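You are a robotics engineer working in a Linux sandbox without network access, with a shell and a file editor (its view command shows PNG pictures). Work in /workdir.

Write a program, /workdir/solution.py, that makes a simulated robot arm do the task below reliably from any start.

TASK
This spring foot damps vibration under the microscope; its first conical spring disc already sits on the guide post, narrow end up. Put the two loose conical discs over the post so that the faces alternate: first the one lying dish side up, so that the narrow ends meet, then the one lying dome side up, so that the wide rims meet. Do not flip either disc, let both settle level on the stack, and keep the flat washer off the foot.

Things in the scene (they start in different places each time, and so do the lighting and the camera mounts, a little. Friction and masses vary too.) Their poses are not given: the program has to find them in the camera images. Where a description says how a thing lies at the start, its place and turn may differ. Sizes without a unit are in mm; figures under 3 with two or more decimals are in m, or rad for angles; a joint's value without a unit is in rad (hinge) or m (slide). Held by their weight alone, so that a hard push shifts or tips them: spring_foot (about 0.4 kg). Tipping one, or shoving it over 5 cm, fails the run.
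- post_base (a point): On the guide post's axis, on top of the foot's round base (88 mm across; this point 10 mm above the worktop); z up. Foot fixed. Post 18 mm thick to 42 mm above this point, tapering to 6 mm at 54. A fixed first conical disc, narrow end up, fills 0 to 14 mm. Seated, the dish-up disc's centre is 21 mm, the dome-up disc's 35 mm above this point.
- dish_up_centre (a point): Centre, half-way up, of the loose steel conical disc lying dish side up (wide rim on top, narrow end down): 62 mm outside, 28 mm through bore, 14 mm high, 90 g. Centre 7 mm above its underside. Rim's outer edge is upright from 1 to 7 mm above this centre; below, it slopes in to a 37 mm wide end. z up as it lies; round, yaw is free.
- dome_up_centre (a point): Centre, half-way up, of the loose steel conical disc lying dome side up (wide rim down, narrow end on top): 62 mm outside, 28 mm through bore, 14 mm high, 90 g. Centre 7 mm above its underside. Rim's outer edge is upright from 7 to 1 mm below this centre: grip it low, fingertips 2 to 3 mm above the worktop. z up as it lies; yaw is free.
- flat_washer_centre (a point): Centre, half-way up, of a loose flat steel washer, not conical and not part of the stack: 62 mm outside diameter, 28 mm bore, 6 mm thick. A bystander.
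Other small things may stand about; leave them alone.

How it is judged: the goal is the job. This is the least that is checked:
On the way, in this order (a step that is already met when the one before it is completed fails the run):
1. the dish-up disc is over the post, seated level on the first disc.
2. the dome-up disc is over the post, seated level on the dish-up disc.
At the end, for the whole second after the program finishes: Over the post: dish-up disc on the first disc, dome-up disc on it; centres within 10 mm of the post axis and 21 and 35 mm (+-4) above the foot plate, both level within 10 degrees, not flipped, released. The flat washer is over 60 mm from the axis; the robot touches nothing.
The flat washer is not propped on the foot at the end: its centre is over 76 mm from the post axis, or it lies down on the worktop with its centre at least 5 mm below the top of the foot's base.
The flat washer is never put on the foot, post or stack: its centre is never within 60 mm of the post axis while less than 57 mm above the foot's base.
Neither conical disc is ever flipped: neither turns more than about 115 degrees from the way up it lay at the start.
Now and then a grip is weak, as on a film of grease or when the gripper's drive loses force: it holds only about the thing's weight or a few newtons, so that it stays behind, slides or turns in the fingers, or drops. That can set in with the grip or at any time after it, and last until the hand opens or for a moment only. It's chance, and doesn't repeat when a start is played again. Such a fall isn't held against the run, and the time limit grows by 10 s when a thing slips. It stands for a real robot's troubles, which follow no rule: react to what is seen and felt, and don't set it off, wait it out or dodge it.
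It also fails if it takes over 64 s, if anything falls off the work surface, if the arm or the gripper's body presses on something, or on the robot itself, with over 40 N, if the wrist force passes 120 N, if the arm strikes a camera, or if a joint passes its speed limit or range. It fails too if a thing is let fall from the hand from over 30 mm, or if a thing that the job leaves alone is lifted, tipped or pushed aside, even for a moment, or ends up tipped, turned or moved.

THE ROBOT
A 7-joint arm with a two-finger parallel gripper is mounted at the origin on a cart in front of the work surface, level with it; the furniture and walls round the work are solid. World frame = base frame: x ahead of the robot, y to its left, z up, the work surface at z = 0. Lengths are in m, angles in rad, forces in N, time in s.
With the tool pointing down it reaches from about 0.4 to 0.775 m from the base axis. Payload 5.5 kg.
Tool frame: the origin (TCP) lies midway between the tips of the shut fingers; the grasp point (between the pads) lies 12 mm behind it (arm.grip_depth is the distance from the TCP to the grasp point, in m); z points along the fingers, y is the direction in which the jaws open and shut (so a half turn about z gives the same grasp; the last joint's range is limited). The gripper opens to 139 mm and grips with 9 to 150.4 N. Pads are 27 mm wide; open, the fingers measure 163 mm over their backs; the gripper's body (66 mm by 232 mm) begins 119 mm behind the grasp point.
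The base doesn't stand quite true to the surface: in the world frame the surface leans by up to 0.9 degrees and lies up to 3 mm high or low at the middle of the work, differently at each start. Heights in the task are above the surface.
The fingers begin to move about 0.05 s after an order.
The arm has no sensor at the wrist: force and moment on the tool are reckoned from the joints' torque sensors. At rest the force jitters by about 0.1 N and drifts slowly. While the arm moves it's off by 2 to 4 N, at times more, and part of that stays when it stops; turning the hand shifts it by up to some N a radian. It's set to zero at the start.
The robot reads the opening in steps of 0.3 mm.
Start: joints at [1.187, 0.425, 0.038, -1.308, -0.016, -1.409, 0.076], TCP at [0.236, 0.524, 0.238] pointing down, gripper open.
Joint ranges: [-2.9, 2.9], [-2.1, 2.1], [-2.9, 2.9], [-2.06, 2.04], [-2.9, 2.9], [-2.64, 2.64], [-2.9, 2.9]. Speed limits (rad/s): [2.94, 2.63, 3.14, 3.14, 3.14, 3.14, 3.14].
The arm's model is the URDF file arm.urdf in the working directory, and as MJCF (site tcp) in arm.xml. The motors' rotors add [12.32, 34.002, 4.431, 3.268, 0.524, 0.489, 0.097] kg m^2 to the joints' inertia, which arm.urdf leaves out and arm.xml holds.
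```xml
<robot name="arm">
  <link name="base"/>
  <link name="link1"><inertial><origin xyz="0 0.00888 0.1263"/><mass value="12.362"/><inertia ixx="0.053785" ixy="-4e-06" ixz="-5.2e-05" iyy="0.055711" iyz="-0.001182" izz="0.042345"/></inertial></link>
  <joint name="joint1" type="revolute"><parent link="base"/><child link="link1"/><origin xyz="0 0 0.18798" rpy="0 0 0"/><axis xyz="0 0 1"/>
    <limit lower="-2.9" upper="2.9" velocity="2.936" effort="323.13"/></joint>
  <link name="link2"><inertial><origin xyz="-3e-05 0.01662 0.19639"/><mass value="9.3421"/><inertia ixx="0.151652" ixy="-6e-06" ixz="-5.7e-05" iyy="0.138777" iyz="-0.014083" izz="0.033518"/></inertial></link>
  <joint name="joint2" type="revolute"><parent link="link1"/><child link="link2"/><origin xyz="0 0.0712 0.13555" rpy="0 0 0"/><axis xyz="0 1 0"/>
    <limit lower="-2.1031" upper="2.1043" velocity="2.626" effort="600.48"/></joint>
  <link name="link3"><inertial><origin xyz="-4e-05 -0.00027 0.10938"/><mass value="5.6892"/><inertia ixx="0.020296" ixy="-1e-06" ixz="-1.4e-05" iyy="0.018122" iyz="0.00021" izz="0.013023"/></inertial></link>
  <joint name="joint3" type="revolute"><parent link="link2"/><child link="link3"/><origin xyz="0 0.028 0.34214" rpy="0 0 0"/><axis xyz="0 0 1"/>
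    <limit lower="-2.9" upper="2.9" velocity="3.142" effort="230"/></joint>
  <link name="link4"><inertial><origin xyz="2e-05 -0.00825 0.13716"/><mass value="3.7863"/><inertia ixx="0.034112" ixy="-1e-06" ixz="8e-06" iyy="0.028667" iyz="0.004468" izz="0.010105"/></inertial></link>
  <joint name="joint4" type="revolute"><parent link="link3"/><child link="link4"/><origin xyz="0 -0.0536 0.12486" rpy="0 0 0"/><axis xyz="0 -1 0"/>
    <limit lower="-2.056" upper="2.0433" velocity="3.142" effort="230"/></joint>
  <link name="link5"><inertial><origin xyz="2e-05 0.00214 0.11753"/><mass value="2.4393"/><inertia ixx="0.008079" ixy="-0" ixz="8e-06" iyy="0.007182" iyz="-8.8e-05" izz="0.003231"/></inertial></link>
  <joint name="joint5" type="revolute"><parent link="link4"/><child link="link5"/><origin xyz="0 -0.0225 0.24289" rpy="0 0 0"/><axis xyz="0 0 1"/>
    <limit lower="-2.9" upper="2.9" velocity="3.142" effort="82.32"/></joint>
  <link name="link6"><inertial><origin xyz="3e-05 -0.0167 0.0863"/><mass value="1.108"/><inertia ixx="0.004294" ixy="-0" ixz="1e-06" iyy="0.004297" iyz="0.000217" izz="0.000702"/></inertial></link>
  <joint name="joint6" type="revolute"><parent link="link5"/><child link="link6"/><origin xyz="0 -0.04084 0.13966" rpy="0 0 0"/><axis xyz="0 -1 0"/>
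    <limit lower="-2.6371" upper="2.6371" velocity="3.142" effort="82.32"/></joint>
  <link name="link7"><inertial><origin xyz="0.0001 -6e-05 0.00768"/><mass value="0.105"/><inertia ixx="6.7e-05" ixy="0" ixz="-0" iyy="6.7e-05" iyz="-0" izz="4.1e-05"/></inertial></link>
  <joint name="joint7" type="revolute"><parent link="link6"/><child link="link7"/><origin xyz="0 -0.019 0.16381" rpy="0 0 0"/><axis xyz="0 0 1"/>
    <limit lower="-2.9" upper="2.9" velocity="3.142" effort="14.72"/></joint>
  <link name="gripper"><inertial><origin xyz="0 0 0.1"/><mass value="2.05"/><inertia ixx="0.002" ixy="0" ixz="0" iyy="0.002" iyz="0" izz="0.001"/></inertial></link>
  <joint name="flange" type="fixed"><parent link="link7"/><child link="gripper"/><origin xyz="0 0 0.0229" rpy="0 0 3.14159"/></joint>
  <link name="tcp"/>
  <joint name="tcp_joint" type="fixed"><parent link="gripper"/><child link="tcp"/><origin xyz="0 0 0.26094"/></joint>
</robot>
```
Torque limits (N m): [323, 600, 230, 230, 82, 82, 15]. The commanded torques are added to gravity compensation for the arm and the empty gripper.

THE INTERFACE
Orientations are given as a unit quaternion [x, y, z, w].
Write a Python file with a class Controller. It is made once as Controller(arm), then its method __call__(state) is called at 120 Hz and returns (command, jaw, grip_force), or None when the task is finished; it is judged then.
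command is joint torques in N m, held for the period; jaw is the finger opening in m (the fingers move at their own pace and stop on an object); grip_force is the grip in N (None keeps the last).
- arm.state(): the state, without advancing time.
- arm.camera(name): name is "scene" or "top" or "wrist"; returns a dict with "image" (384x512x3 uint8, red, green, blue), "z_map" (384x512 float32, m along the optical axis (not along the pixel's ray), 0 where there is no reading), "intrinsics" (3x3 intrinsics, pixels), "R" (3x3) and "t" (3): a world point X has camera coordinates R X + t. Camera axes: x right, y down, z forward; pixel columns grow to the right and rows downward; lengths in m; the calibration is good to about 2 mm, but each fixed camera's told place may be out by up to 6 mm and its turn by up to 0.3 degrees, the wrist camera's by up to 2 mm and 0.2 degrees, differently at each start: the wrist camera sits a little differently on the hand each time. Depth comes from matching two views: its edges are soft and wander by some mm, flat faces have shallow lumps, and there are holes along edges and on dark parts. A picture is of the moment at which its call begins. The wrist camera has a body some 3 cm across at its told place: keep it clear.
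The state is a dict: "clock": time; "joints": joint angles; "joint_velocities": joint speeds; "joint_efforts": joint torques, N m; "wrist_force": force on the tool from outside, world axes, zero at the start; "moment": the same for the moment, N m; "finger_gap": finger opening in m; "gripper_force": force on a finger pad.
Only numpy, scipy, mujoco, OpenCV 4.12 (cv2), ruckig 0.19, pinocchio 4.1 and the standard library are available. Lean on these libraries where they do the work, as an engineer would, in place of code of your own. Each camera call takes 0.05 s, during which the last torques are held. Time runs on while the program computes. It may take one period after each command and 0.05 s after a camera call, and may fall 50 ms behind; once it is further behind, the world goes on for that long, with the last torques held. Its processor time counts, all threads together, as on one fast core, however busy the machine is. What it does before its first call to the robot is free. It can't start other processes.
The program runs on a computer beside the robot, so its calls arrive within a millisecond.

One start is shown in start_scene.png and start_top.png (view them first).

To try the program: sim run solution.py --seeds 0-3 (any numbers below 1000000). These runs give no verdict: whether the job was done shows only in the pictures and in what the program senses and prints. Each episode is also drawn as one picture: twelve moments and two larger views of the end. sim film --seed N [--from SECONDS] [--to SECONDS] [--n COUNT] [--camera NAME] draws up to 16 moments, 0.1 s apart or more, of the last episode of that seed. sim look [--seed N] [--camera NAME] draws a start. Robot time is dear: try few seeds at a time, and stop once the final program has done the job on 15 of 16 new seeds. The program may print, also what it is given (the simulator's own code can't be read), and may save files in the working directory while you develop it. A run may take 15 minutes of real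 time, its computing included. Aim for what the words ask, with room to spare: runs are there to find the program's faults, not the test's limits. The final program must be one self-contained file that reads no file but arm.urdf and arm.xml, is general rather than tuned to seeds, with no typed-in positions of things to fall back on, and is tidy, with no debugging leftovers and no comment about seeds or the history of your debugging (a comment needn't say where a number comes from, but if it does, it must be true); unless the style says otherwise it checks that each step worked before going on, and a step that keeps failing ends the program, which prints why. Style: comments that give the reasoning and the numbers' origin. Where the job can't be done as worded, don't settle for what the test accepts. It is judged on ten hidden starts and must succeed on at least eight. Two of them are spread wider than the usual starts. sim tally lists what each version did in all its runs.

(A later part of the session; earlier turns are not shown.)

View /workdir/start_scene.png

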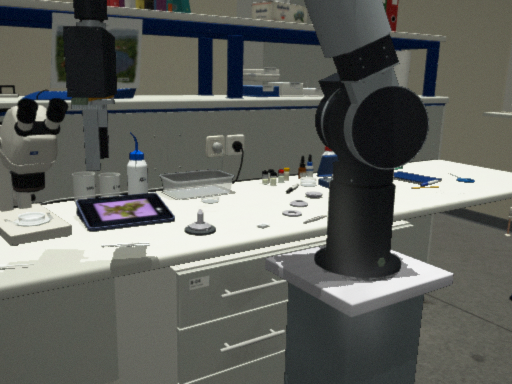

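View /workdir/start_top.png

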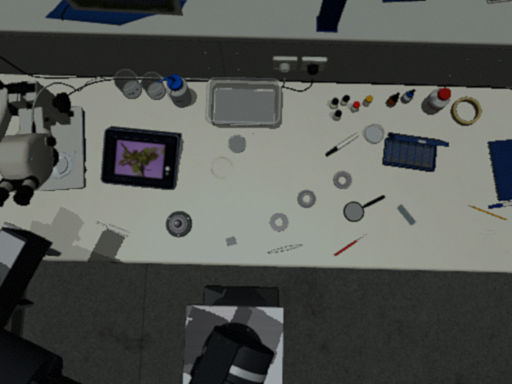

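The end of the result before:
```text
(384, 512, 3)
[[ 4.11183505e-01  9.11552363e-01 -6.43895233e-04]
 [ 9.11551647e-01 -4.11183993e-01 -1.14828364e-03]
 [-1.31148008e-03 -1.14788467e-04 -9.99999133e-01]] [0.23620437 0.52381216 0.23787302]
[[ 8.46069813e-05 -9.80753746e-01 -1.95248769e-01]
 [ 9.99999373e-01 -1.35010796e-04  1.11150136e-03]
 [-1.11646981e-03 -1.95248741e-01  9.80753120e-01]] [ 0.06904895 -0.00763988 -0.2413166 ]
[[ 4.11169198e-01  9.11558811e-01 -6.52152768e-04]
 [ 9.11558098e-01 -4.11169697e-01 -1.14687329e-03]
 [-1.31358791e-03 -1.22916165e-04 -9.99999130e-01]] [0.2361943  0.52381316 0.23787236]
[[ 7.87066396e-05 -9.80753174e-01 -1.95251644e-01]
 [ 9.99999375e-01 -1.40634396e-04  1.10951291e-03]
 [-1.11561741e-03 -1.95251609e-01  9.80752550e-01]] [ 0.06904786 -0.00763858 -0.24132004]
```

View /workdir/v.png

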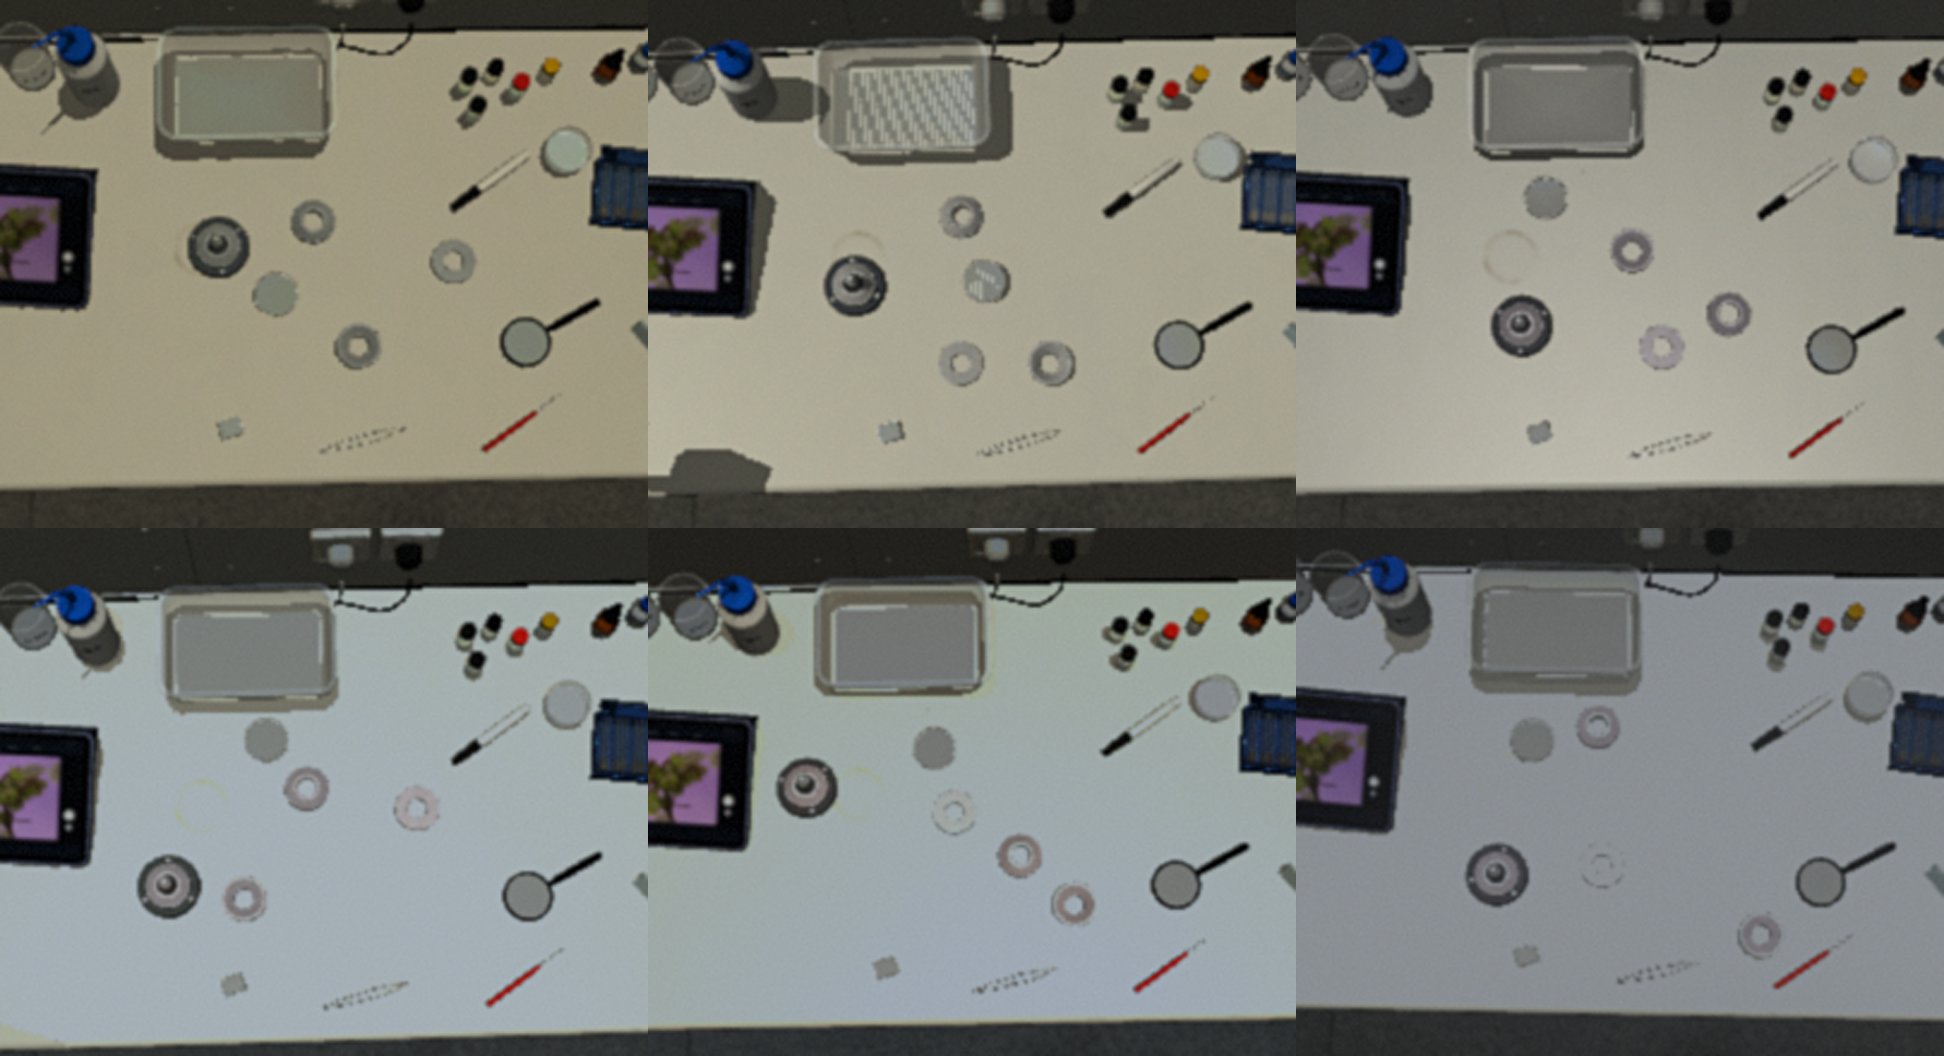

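```bash
cd /workdir; cat > probe1.py <<'E'
import numpy as np, pickle, time, mujoco, ruckig
from scipy.spatial.transform import Rotation as Rot
DT=1/120
def down(yaw): 
    c,s=np.cos(yaw),np.sin(yaw); return np.array([[c,s,0],[s,-c,0],[0,0,-1.]])
class Controller:
    def __init__(s, arm):
        s.arm=arm; s.m=mujoco.MjModel.from_xml_path('arm.xml'); s.m.opt.gravity[:]=0; s.d=mujoco.MjData(s.m)
        s.g=None; s.I=np.zeros(7); s.jaw=.139; s.log=[]; s.pics=[]
    def fk(s,q):
        s.d.qpos[:]=q; mujoco.mj_kinematics(s.m,s.d); mujoco.mj_comPos(s.m,s.d)
        J=np.zeros((6,7)); mujoco.mj_jacSite(s.m,s.d,J[:3],J[3:],0)
        return s.d.site_xpos[0].copy(), s.d.site_xmat[0].reshape(3,3).copy(), J
    def ik(s,p,R,q,n=3):
        q=q.copy(); k=[0,1,3,4,5,6]
        for _ in range(n):
            p0,R0,J=s.fk(q); e=np.r_[p-p0,Rot.from_matrix(R@R0.T).as_rotvec()]
            q[k]+=np.linalg.solve(J[:,k],e)
        return q
    def move(s,p,yaw,T):
        p=np.array(p);p0,y0=s.p,s.yaw;t0=s.st['clock']
        def f(t):
            u=np.clip(t/T,0,1);u=u**3*(10-15*u+6*u*u)
            return s.ik(p0+u*(p-p0),down(y0+u*(yaw-y0)),s.q,2)
        while True:
            t=s.st['clock']-t0
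            a,b,c=f(t-DT),f(t),f(t+DT); s.q=b; s.v=(c-a)/2/DT; s.a=(a-2*b+c)/DT**2
            yield
            if t>T+DT:break
        s.p,s.yaw=p,yaw;s.v=s.v*0;s.a=s.a*0
    def wait(s,T):
        t0=s.st['clock']
        while s.st['clock']-t0<T: yield
    def snap(s):
        yield from s.wait(.3)
        c=s.arm.camera('wrist');c['q']=s.st['joints'];c['tcp']=s.fk(c['q'])[:2];s.pics.append(c)
        yield
    def run(s):
        s.top=s.arm.camera('top')
        yield
        yield from s.move([.55,.1,.22],0,2); yield from s.snap()
        yield from s.move([.55,-.1,.12],0,1); yield from s.snap()
        yield from s.move([.55,.12,.12],0,1); yield from s.snap()
        s.jaw=.08
        yield from s.move([.55,.12,.12],1.5,1.5); yield from s.snap()
        s.jaw=0
        yield from s.move([.55,-.05,.09],0,1.5); yield from s.snap()
    def __call__(s, st):
        s.st=st;q,v=st['joints'],st['joint_velocities']
        if s.g is None:
            s.q=q.copy();s.v=np.zeros(7);s.a=np.zeros(7);s.p,R,_=s.fk(q);s.yaw=np.arctan2(R[1,0],R[0,0]);s.g=s.run()
        try: next(s.g)
        except StopIteration:
            pickle.dump(dict(log=s.log,pics=s.pics,top=s.top),open('/workdir/p1_%d.pkl'%(time.time()*1000%1e9),'wb'));return None
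        e=s.q-q;w=30
        s.I+=e*DT*w*w*6
        s.d.qpos[:]=q;s.d.qvel[:]=s.v;s.d.qacc[:]=s.a+w*w*e+1.6*w*(s.v-v)+s.I
        mujoco.mj_inverse(s.m,s.d);tau=s.d.qfrc_inverse.copy()
        s.log.append(np.r_[st['clock'],e,v,tau,s.fk(s.q)[0]-s.fk(q)[0],st['wrist_force'],st['finger_gap'],st['gripper_force']])
        return tau,s.jaw,30
E
sim run probe1.py --seeds 4-6; ls . pics; python3 -c "import matplotlib"
```

```text
seed 4: ran (10.26 s)
  peaks (forces smoothed over 0.04 s; joint_speed as a share of its limit): {'wrist_N': 2.8, 'joint_speed': 0.6}
seed 5: ran (10.26 s)
  peaks (forces smoothed over 0.04 s; joint_speed as a share of its limit): {'wrist_N': 2.75, 'joint_speed': 0.6}
seed 6: ran (10.26 s)
  peaks (forces smoothed over 0.04 s; joint_speed as a share of its limit): {'wrist_N': 2.79, 'joint_speed': 0.6}
seed 4 drawn, picture: /workdir/pics/film_5_4.png
seed 5 drawn, picture: /workdir/pics/film_5_5.png
seed 6 drawn, picture: /workdir/pics/film_5_6.png
3 run
.:
arm.urdf
arm.xml
p0_216692228.pkl
p0_216692257.pkl
p1_216819126.pkl
p1_216819811.pkl
p1_216820523.pkl
pics
probe0.py
probe1.py
start_scene.png
start_top.png
v.png
v0.py

pics:
film_5_4.png
film_5_5.png
film_5_6.png
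look_1.png
look_2.png
look_3.png
look_4.png
look_5.png
look_6.png
Traceback (most recent call last):
  File "<string>", line 1, in <module>
    import matplotlib
ModuleNotFoundError: No module named 'matplotlib'
```

```bash
cd /workdir; cat > v1.py <<'E'
import pickle,glob,numpy as np,cv2
np.set_printoptions(precision=2,suppress=True,linewidth=200)
rows=[]
for f in sorted(glob.glob('p1_*.pkl')):
    d=pickle.load(open(f,'rb'))
    r=[];r2=[]
    for c in [d['pics'][i] for i in (0,1,3,4)]:
        K=c['intrinsics'];z=c['z_map'];v,u=np.mgrid[:384,:512]
        P=np.stack([(u-K[0,2])/K[0,0]*z,(v-K[1,2])/K[1,1]*z,z],-1)
        W=(P-c['t'])@c['R']
        h=cv2.applyColorMap(np.clip((W[...,2]+.008)/.035*255,0,255).astype('u1'),cv2.COLORMAP_TURBO);h[z==0]=0
        r.append(c['image'][:260,:,::-1]);r2.append(h[:260])
    rows+=[np.hstack(r),np.hstack(r2)]
L=np.array(d['log'])
for l in L[::16]: print('%.2f'%l[0],l[1:8]*1e3,l[22:25]*1e3,l[25:28],l[28]*1e3,l[29])
cv2.imwrite('v.png',np.vstack(rows))
E
python3 v1.py
```

View /workdir/v.png

View /workdir/pics/film_5_4.png

```text
0.00 [0. 0. 0. 0. 0. 0. 0.] [0. 0. 0.] [0. 0. 0.] 138.684 0.0
0.18 [-0.35  0.02 -0.03 -0.36 -0.16  1.86  0.99] [ 0.48  0.5  -0.13] [-0.78  0.57  0.85] 138.684 0.0
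0.32 [-0.19  0.07 -0.04 -0.06  0.11  0.62  1.73] [ 0.15  0.18 -0.07] [-1.12  0.11  0.45] 138.684 0.0
0.45 [-0.07 -0.01 -0.04 -0.09  0.77  0.21  0.61] [-0.24  0.13 -0.07] [0.07 1.79 0.71] 138.684 0.0
0.58 [-0.1  -0.01 -0.04 -0.06  1.09  0.11  0.17] [-0.37  0.17 -0.08] [-1.05  1.7  -0.29] 138.684 0.0
0.72 [-0.09 -0.01 -0.02 -0.06  0.4   0.09  0.07] [-0.1   0.06 -0.04] [ 0.6   0.31 -0.14] 138.684 0.0
0.85 [-0.06 -0.01 -0.01  0.01  0.11  0.01 -0.03] [-0.    0.01  0.  ] [ 0.5  -0.16  0.53] 138.684 0.0
0.98 [-0.05  0.01  0.02  0.04  0.07 -0.05 -0.02] [-0.01  0.01  0.01] [2.12 0.87 0.44] 138.684 0.0
1.12 [-0.05  0.24  0.02  0.16 -0.02 -0.11 -0.1 ] [ 0.03 -0.01 -0.06] [ 1.45 -1.33  1.44] 138.684 0.0
1.25 [ 0.04  0.46  0.04  1.43 -0.48 -0.9  -0.07] [0.38 0.04 0.32] [ 3.11 -1.41 -0.41] 138.684 0.0
1.38 [ 0.1   0.15  0.05  0.7  -1.4  -4.02 -0.02] [-1.02 -1.1   0.26] [ 3.67 -1.86 -0.25] 138.684 0.0
1.52 [ 0.07  0.08  0.05  0.28 -1.34 -1.79  0.02] [-0.4  -0.71  0.14] [ 4.68 -2.31 -0.11] 138.684 0.0
1.65 [ 0.05  0.03  0.05  0.08 -0.44 -0.46 -0.06] [-0.1  -0.18  0.04] [ 4.66 -2.64 -0.39] 138.684 0.0
1.78 [ 0.05  0.    0.04  0.   -0.15 -0.11 -0.03] [-0.03 -0.03  0.01] [ 3.54 -2.13  0.2 ] 138.684 0.0
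1.92 [ 0.07 -0.02  0.02 -0.05 -0.07  0.04 -0.07] [-0.    0.02 -0.01] [ 4.19 -1.69 -0.07] 138.684 0.0
2.05 [ 0.01  0.03  0.01 -0.06 -0.05  0.03  0.02] [-0.02 -0.01 -0.04] [ 3.2  -1.3  -0.59] 138.684 0.0
2.18 [ 0.04 -0.02  0.   -0.07 -0.05  0.04  0.02] [-0.01 -0.   -0.01] [ 3.48 -1.25 -0.61] 138.684 0.0
2.32 [ 0.05 -0.03  0.   -0.07 -0.05  0.04  0.02] [-0.01  0.   -0.01] [ 3.5  -1.23 -0.47] 138.684 0.0
2.50 [-0.05 -0.07 -0.04 -0.59 -0.05  0.54 -0.61] [-0.05 -0.08 -0.17] [3.94 0.3  0.34] 138.684 0.0
2.63 [-0.09 -0.52 -0.07 -1.28  0.11  4.24 -4.28] [ 1.23  0.27 -0.19] [3.62 0.45 0.72] 138.684 0.0
2.77 [-0.06  0.1  -0.05 -0.42  0.07  1.61 -1.65] [ 0.46  0.06 -0.21] [4.06 0.2  0.95] 138.684 0.0
2.90 [-0.03  0.34 -0.01 -0.02  0.01  0.48 -0.61] [ 0.15 -0.   -0.19] [ 4.41 -0.62  0.48] 138.684 0.0
3.03 [ 0.02  0.14  0.03  0.   -0.    0.13 -0.22] [ 0.04  0.03 -0.08] [ 3.71 -2.61  0.25] 138.684 0.0
3.17 [-0.01  0.04  0.06  0.05 -0.05 -0.04  0.09] [ 0.01  0.01 -0.01] [ 3.14 -3.95 -0.52] 138.684 0.0
3.30 [ 0.    0.02  0.05  0.06 -0.09 -0.18  0.3 ] [-0.04 -0.    0.01] [ 3.27 -3.74 -0.41] 138.684 0.0
3.43 [-0.    0.04 -0.    0.05 -0.08 -0.13  0.31] [-0.04 -0.03  0.  ] [ 3.34 -1.94 -0.42] 138.684 0.0
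3.57 [ 0.1  -0.01 -0.    0.05  0.01 -0.13  0.3 ] [-0.01  0.06  0.02] [ 3.27 -1.69 -0.39] 138.684 0.0
3.70 [ 0.09 -0.03 -0.01  0.05  0.01 -0.14  0.3 ] [-0.02  0.05  0.03] [ 3.34 -1.47 -0.46] 138.684 0.0
3.88 [ 0.42 -0.16  0.05 -0.08  0.05 -0.06  1.01] [0.01 0.28 0.06] [ 3.27 -3.18  0.21] 138.684 0.0
4.02 [ 0.35 -0.46  0.07 -0.18  0.18  0.17  3.77] [0.1  0.31 0.18] [ 3.82 -4.95  0.42] 138.684 0.0
4.15 [ 0.1  -0.1   0.06 -0.02  0.43  0.03  1.47] [0.03 0.26 0.02] [ 4.28 -4.64 -0.74] 138.684 0.0
4.28 [ 0.02 -0.03  0.02 -0.01  0.57  0.03  0.61] [-0.02  0.25 -0.02] [ 3.55 -3.15  0.03] 138.684 0.0
4.42 [ 0.05  0.56 -0.05  1.54  0.41 -2.34  0.24] [-0.24  0.11  0.2 ] [ 4.75 -0.82  1.37] 138.684 0.0
4.55 [-0.    0.21 -0.09  0.74  0.04 -3.4  -0.12] [-1.07 -0.31  0.14] [ 4.41 -0.35  0.12] 138.684 0.0
4.68 [ 0.02  0.07 -0.09  0.19 -0.22 -1.   -0.34] [-0.3  -0.22  0.04] [4.86 0.41 0.59] 138.684 0.0
4.82 [-0.01  0.05 -0.02  0.04 -0.24 -0.17 -0.31] [-0.02 -0.12  0.  ] [ 4.82 -1.87  0.05] 138.684 0.0
4.95 [-0.07 -0.03 -0.    0.01 -0.23 -0.04 -0.31] [ 0.03 -0.13  0.03] [ 4.89 -2.14 -0.08] 138.684 0.0
5.08 [-0.06 -0.03 -0.01 -0.03 -0.23 -0.03 -0.3 ] [ 0.02 -0.13  0.02] [ 5.07 -2.25  0.1 ] 138.684 0.0
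5.27 [-0.06 -0.04 -0.01 -0.03 -0.24 -0.02 -1.14] [ 0.02 -0.14  0.02] [ 4.89 -2.18  0.19] 138.411 0.0
5.40 [-0.07 -0.03 -0.01 -0.03 -0.23 -0.02 -3.88] [ 0.02 -0.14  0.02] [ 5.05 -2.15 -0.51] 109.2 0.0
5.53 [-0.07 -0.03 -0.01 -0.02 -0.23 -0.02 -1.65] [ 0.02 -0.13  0.02] [ 5.07 -2.95 -0.47] 82.719 0.0
5.67 [-0.07 -0.04 -0.01 -0.03 -0.16 -0.02 -1.  ] [ 0.01 -0.11  0.02] [ 3.59 -2.48 -0.9 ] 80.262 0.0
5.80 [-0.07 -0.03 -0.01 -0.03  0.02 -0.03 -0.73] [-0.01 -0.04  0.01] [ 2.53 -2.4  -0.51] 79.989 0.0
5.93 [-0.07 -0.04 -0.01 -0.03  0.01 -0.02 -0.37] [-0.01 -0.04  0.01] [ 2.23 -0.22  0.15] 79.989 0.0
6.07 [-0.07 -0.03 -0.01 -0.03  0.01 -0.03 -0.15] [-0.01 -0.04  0.01] [ 2.95 -1.39  0.06] 79.989 0.0
6.20 [-0.07 -0.04 -0.01 -0.03  0.01 -0.02  0.21] [-0.01 -0.04  0.01] [ 0.17 -1.19  0.06] 79.989 0.0
6.33 [-0.07 -0.03 -0.01 -0.03  0.01 -0.03  0.6 ] [-0.01 -0.05  0.01] [-0.09 -1.17  0.1 ] 79.989 0.0
6.47 [-0.06 -0.03 -0.01 -0.03  0.01  0.22  0.71] [ 0.09 -0.01  0.01] [-0.09 -0.29 -0.04] 79.989 0.0
6.60 [-0.06 -0.03 -0.01 -0.03  0.19  0.23  0.68] [0.07 0.06 0.  ] [ 0.43 -0.76 -0.05] 79.989 0.0
6.73 [-0.05 -0.03 -0.   -0.03  0.19  0.24  0.52] [ 0.07  0.07 -0.  ] [ 0.57 -1.42  0.14] 79.989 0.0
6.87 [ 0.   -0.04 -0.01 -0.02  0.19  0.23  0.51] [0.06 0.1  0.  ] [ 0.48 -1.22  0.02] 79.989 0.0
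7.00 [ 0.   -0.03 -0.01 -0.02  0.19  0.23  0.52] [0.07 0.09 0.  ] [ 0.58 -1.08 -0.  ] 79.989 0.0
7.18 [-0.04 -0.14 -0.03 -0.44  0.17  0.54  3.08] [-0.02  0.03 -0.08] [ 0.17 -0.52 -0.34] 73.71000000000001 0.0
7.32 [-0.06 -0.13 -0.04 -1.11  0.18  3.27  2.72] [ 0.75  0.25 -0.32] [-0.92 -0.31  0.16] 38.766000000000005 0.0
7.45 [-0.04 -0.07 -0.04 -0.37  0.21  2.01  1.15] [ 0.64  0.22 -0.1 ] [-0.96 -0.21 -0.01] 5.187 0.0
7.58 [ 0.01  0.   -0.03 -0.13  0.2   0.55  0.72] [ 0.13  0.1  -0.06] [ 0.9  -0.16 -0.32] 0.546 0.0
7.72 [-0.08  0.03 -0.02 -0.03  0.13  0.18  0.61] [ 0.05  0.   -0.03] [ 0.13 -0.08  0.28] 0.546 0.0
7.85 [ 0.01  0.51 -0.    0.12 -0.04 -0.    0.26] [-0.03 -0.02 -0.24] [ 1.83 -1.56 -0.87] 0.546 0.0
7.98 [ 0.02  0.29  0.    0.06 -0.31 -0.03 -0.  ] [-0.02 -0.11 -0.12] [ 3.21 -0.31 -0.18] 0.546 0.0
8.12 [ 0.    0.1   0.02  0.01 -0.6  -0.04 -0.21] [ 0.   -0.22 -0.02] [ 1.82 -0.66  0.23] 0.546 0.0
8.25 [ 0.04  0.    0.02  0.04 -0.41 -0.05 -0.5 ] [ 0.02 -0.13  0.03] [ 3.5  -1.43  0.05] 0.546 0.0
8.38 [ 0.01  0.    0.01  0.21 -0.11 -0.12 -0.57] [ 0.09 -0.03  0.07] [ 4.58 -2.34 -0.38] 0.546 0.0
8.52 [ 0.02  0.05 -0.    0.39 -0.05 -0.2  -0.52] [ 0.15 -0.02  0.1 ] [ 5.02 -1.2   0.14] 0.546 0.0
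8.65 [ 0.07 -0.02 -0.01  0.39  0.08 -0.2  -0.44] [0.17 0.06 0.14] [ 5.15 -0.62  0.31] 0.546 0.0
8.78 [ 0.07 -0.02 -0.01  0.39  0.12 -0.2  -0.44] [0.16 0.07 0.13] [ 5.   -0.69  0.31] 0.546 0.0
```

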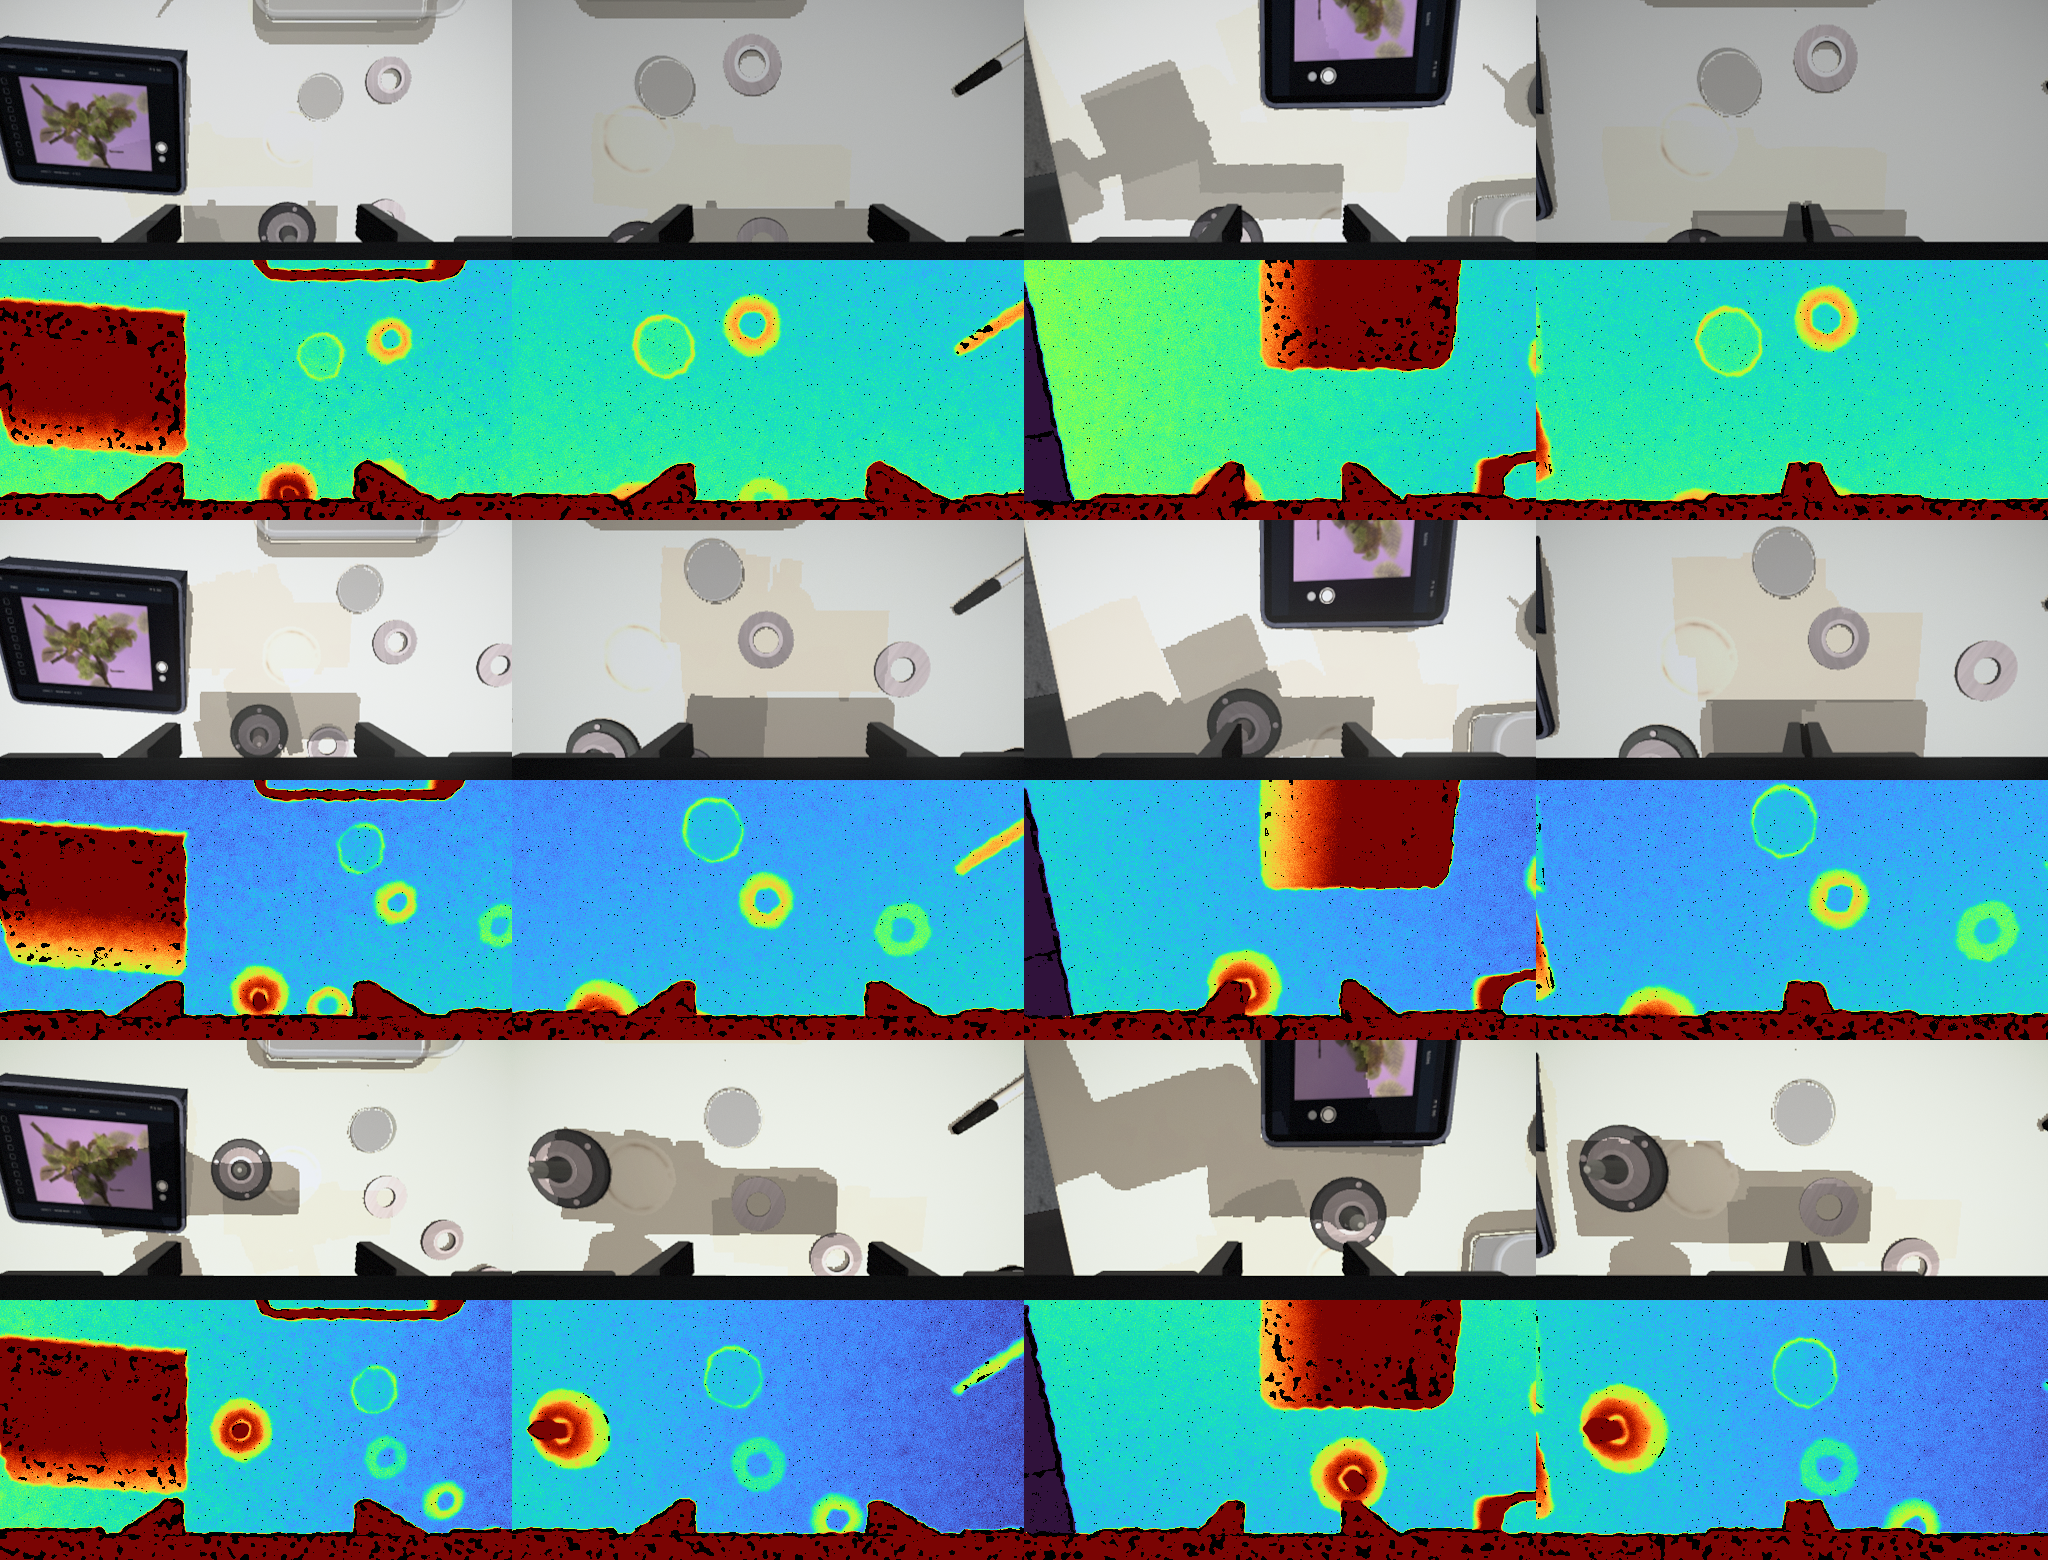

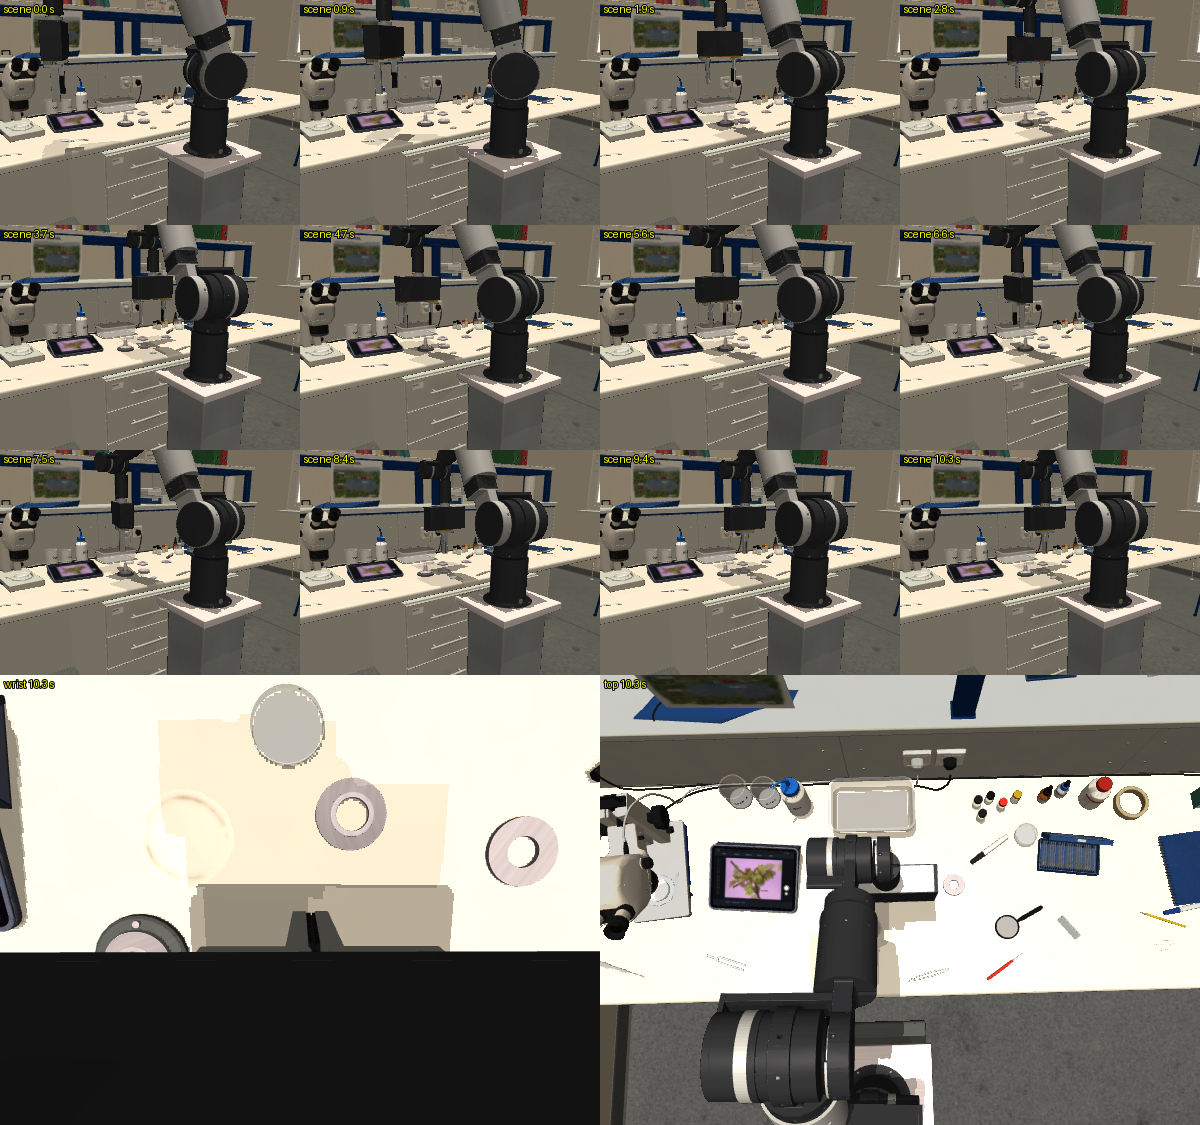

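```bash
cd /workdir; cat > v2.py <<'E'
import pickle,glob,numpy as np,cv2
np.set_printoptions(precision=1,suppress=True,linewidth=250)
fs=sorted(glob.glob('p1_*.pkl'))
def cloud(c):
    K=c['intrinsics'];z=c['z_map'];v,u=np.mgrid[:384,:512]
    P=np.stack([(u-K[0,2])/K[0,0]*z,(v-K[1,2])/K[1,1]*z,z],-1)
    return (P-c['t'])@c['R'],z
def plane(W,z):
    p=W[(z>0)&(abs(W[...,2])<.015)];A=np.c_[p[:,0]-.58,p[:,1],np.ones(len(p))];k=np.ones(len(p),bool)
    for t in(.004,.002,.0015,.0015):
        c=np.linalg.lstsq(A[k],p[k,2],rcond=None)[0];r=p[:,2]-A@c;k=abs(r)<t
    return c,r[k].std()
for f in fs:
    for c in pickle.load(open(f,'rb'))['pics']:
        co,s=plane(*cloud(c));print(co*1e3,round(s*1e3,2))
    print()
out=[]
for name,fi,pi,u,v in[('dome',0,4,290,58),('dome',1,4,302,118),('wash',1,4,450,150),('dish',2,0,445,200),('dish',2,1,323,217),('foot',2,0,240,129),('foot',2,3,325,175),('petri',2,4,268,72)]:
    c=pickle.load(open(fs[fi],'rb'))['pics'][pi];W,z=cloud(c);co,_=plane(W,z)
    H=W[...,2]-(co[0]*(W[...,0]-.58)+co[1]*W[...,1]+co[2]);ok=(z>0)&(H<.08)
    ce=np.median(W[v-1:v+2,u-1:u+2,:2].reshape(-1,2),0)
    for _ in range(4):
        r=np.linalg.norm(W[...,:2]-ce,axis=-1);k=ok&(r<(.05 if name=='foot' else .04))&(H>.003)
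        ce=np.average(W[k][:,:2],axis=0,weights=z[k]**2)
    print(name,ce*1e3,np.array([np.median(H[ok&(r>a)&(r<a+.002)]) for a in np.arange(0,.048,.002)])*1e3)
    out.append(np.vstack([cv2.resize(x[v-50:v+50,u-50:u+50],(400,400),interpolation=cv2.INTER_NEAREST) for x in(c['image'][...,::-1],cv2.applyColorMap(np.clip((H+.002)/.02*255,0,255).astype('u1'),cv2.COLORMAP_TURBO))]))
cv2.imwrite('v.png',np.hstack([out[i] for i in (0,2,3,4,5)]))
c=pickle.load(open(fs[0],'rb'))['top'];W,z=cloud(c)
for x in np.arange(.7,1.1,.03):
    k=(z>0)&(abs(W[...,0]-x)<.015)&(abs(W[...,1])<.35);print(round(x,2),np.percentile(W[k][:,2],[50,99])*1e3 if k.any() else None)
for f in fs:
  c=pickle.load(open(f,'rb'))['pics'][4];W,z=cloud(c);p,R=c['tcp'];T=(W-p)@R
  k=(z>0)&(abs(T[...,1])<.03)&(T[...,2]<.02)&(T[...,2]>-.04);print('finger',[np.percentile(T[k][:,i],[2,50,98])*1e3 for i in range(3)])
E
python3 v2.py
```

View /workdir/v.png

```text
[-11.5   2.5   4.2] 0.73
[-11.8   2.5   4.1] 0.69
[-11.8   2.5   4.1] 0.69
[-10.9   1.4   4.3] 0.69
[-11.8   2.5   4.1] 0.67

[-9.8 -3.2  0.3] 0.73
[-10.   -3.2   0.3] 0.69
[-9.8 -3.2  0.5] 0.69
[-8.5 -4.1  0.6] 0.69
[-9.8 -3.2  0.4] 0.68

[-0.1 11.7  0.3] 0.73
[-0.5 11.8 -0. ] 0.69
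[-0.4 11.5  0.2] 0.69
[ 0.7 12.6  0.1] 0.69
[-0.3 11.7 -0. ] 0.68

dome [686.3 -73.2] [ 0.2  0.5  0.3  0.1  0.2  0.6  1.2  9.9 13.5 13.4 12.3 11.   9.8  8.3  6.4  2.2  0.7  0.  -0.1 -0.  -0.1 -0.1 -0.1 -0. ]
dome [629.9 -86.7] [-0.3 -0.1 -0.1  0.1  0.2  0.5  4.5 11.3 13.4 13.4 12.3 11.   9.7  8.3  6.3  2.8  0.6  0.1  0.  -0.1 -0.  -0.  -0.   0. ]
wash [ 597.3 -242.1] [ 0.4  0.3  0.3  0.3  0.3  0.5  2.3  5.1  6.   6.1  6.1  6.1  6.   6.   5.6  3.5  0.9  0.4 -0.   0.1  0.   0.   0.1 -0.1]
dish [ 515.8 -168.7] [ 1.8  1.   1.3  1.6  0.8  1.8  3.   8.3 11.6 12.4 12.1 10.9  9.6  7.2  4.   2.5  1.3  0.6  0.5  0.2 -0.   0.1 -0.   0.1]
dish [ 522.6 -170.9] [-0.   0.1  0.9  1.   1.3  9.2 11.1 11.2 10.9 10.4 10.4  9.2  7.3  5.3  2.3  0.9  0.4  0.5  0.3  0.1  0.  -0.2 -0.1 -0.1]
foot [619.6 130.9] [63.  61.5 59.7 52.7 40.  17.6 16.7 19.9 22.6 22.9 22.4 21.2 19.9 18.6 16.4 13.5 11.4 10.4 10.   9.4  8.2  5.3  2.2  0.5]
foot [617.  136.9] [58.2 51.  41.7 39.1 21.9 22.2 22.8 22.8 22.8 22.2 21.5 19.9 18.9 17.5 14.9 11.2 10.7 10.4  9.7  8.9  6.4  2.1  0.6  0.3]
petri [677.  -53.7] [ 1.7  1.8  1.8  1.9  1.9  1.7  1.7  1.6  1.8  1.7  1.7  1.8  1.9  3.   4.1  5.1  3.8  0.6  0.1 -0.1 -0.1  0.   0.  -0. ]
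0.7 [12.8 61. ]
0.73 [10.  37.2]
0.76 [10.7 47.1]
0.79 [11.9 57.4]
0.82 [ 11.8 159.9]
0.85 [ 11.2 175.8]
0.88 [ 13.7 137.4]
0.91 [141.9 338.7]
0.94 [241.3 441.9]
0.97 [337.1 429.1]
1.0 [335.3 361.8]
1.03 [333.8 341.9]
1.06 None
1.09 None
finger [array([ 2.1, 11.5, 13.6]), array([-12.5,   2.3,  16.4]), array([-39.3, -25. ,  11.2])]
finger [array([ 3.7, 11.9, 13.3]), array([-12.5,   0.1,  16. ]), array([-39.2, -22.9,   9.9])]
finger [array([ 0.5, 12.9, 14. ]), array([-13.1,   0. ,  18.5]), array([-39.5, -22.1,  13. ])]
```

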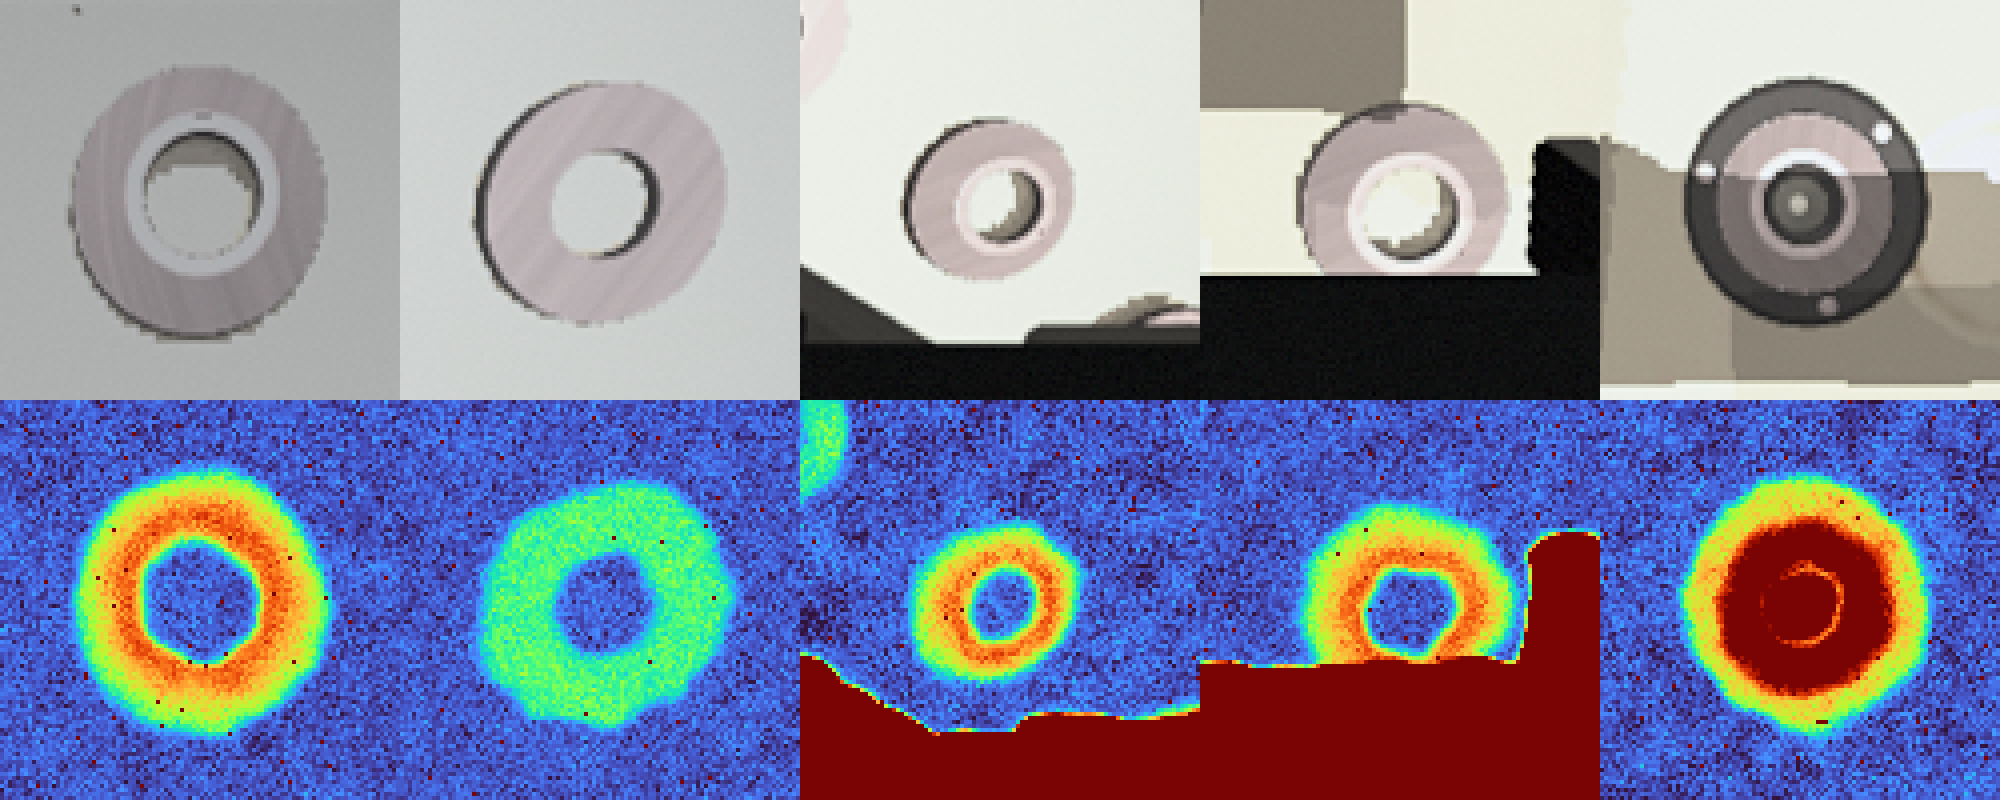

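```bash
cd /workdir; cat > v3.py <<'E'
exec(open('v2.py').read().split('for f in fs')[0])
c=pickle.load(open(fs[1],'rb'))['pics'][0];W,z=cloud(c);co,_=plane(W,z)
H=W[...,2]-(co[0]*(W[...,0]-.58)+co[1]*W[...,1]+co[2]);ok=(z>0)&(H<.02);ok[234:]=0
from scipy.optimize import minimize
ce0=np.median(W[225:228,326:329,:2].reshape(-1,2),0)
k=ok&(np.linalg.norm(W[...,:2]-ce0,axis=-1)<.045);p=W[k][:,:2];h=H[k]
def f(ce):
    b=(np.linalg.norm(p-ce/1e3,axis=1)/.002).astype(int);m=np.bincount(b,h)/np.maximum(np.bincount(b),1);return ((h-m[b])**2).sum()
ce=min((ce0*1e3+[a,b] for a in np.arange(-10,10,.5) for b in np.arange(-10,10,.5)),key=f)/1e3
r=np.linalg.norm(p-ce,axis=1);print(ce,np.array([np.median(h[(r>a)&(r<a+.002)]) for a in np.arange(0,.038,.002)])*1e3)
cv2.imwrite('v.png',cv2.resize(c['image'][195:245,295:360,::-1],None,fx=10,fy=10))
from probe1 import *
C=Controller(None);np.set_printoptions(precision=2)
for zz in(0,.09,.2,.3):
  for sgn in(-1,1):
    q=np.array([0,.425,.038,-1.3,0,-1.4,0]);r=.57
    for _ in range(200):
        q2=C.ik(np.array([r,0,zz]),down(0),q,10)
        if q2[3]<-2.0 or q2[3]>-.35 or abs(q2[5])>2.6:break
        q=q2;r+=sgn*.005
    print(zz,round(r,3),q)
E
python3 v3.py; python3 -c "
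import ruckig;print(dir(ruckig));print(dir(ruckig.InputParameter))"
```

View /workdir/v.png

```text
[0.5 0. ] [-0.5  0.  -0.1  0.5  0.4  0.8  2.4  4.8  7.   8.9 10.3 11.5 12.7 13.2 12.8  8.8  2.   0.5  0. ]
0 0.45 [ 0.05  0.45  0.04 -2.   -0.03 -0.69  0.11]
0 0.83 [ 0.04  1.24  0.04 -0.41 -0.04 -1.5   0.05]
0.09 0.415 [ 0.06  0.25  0.04 -1.99 -0.01 -0.9   0.1 ]
0.09 0.815 [ 0.04  1.15  0.04 -0.36 -0.03 -1.64  0.05]
0.2 0.335 [ 0.07 -0.04  0.04 -2.    0.   -1.19  0.11]
0.2 0.775 [ 0.04  0.99  0.04 -0.39 -0.03 -1.76  0.06]
0.3 0.195 [ 0.12 -0.42  0.04 -2.    0.02 -1.56  0.15]
0.3 0.725 [ 0.04  0.86  0.04 -0.39 -0.03 -1.89  0.06]
Traceback (most recent call last):
  File "<string>", line 2, in <module>
    import ruckig;print(dir(ruckig));print(dir(ruckig.InputParameter))
    ^^^^^^^^^^^^^
ImportError: libstdc++.so.6: cannot open shared object file: No such file or directory
```

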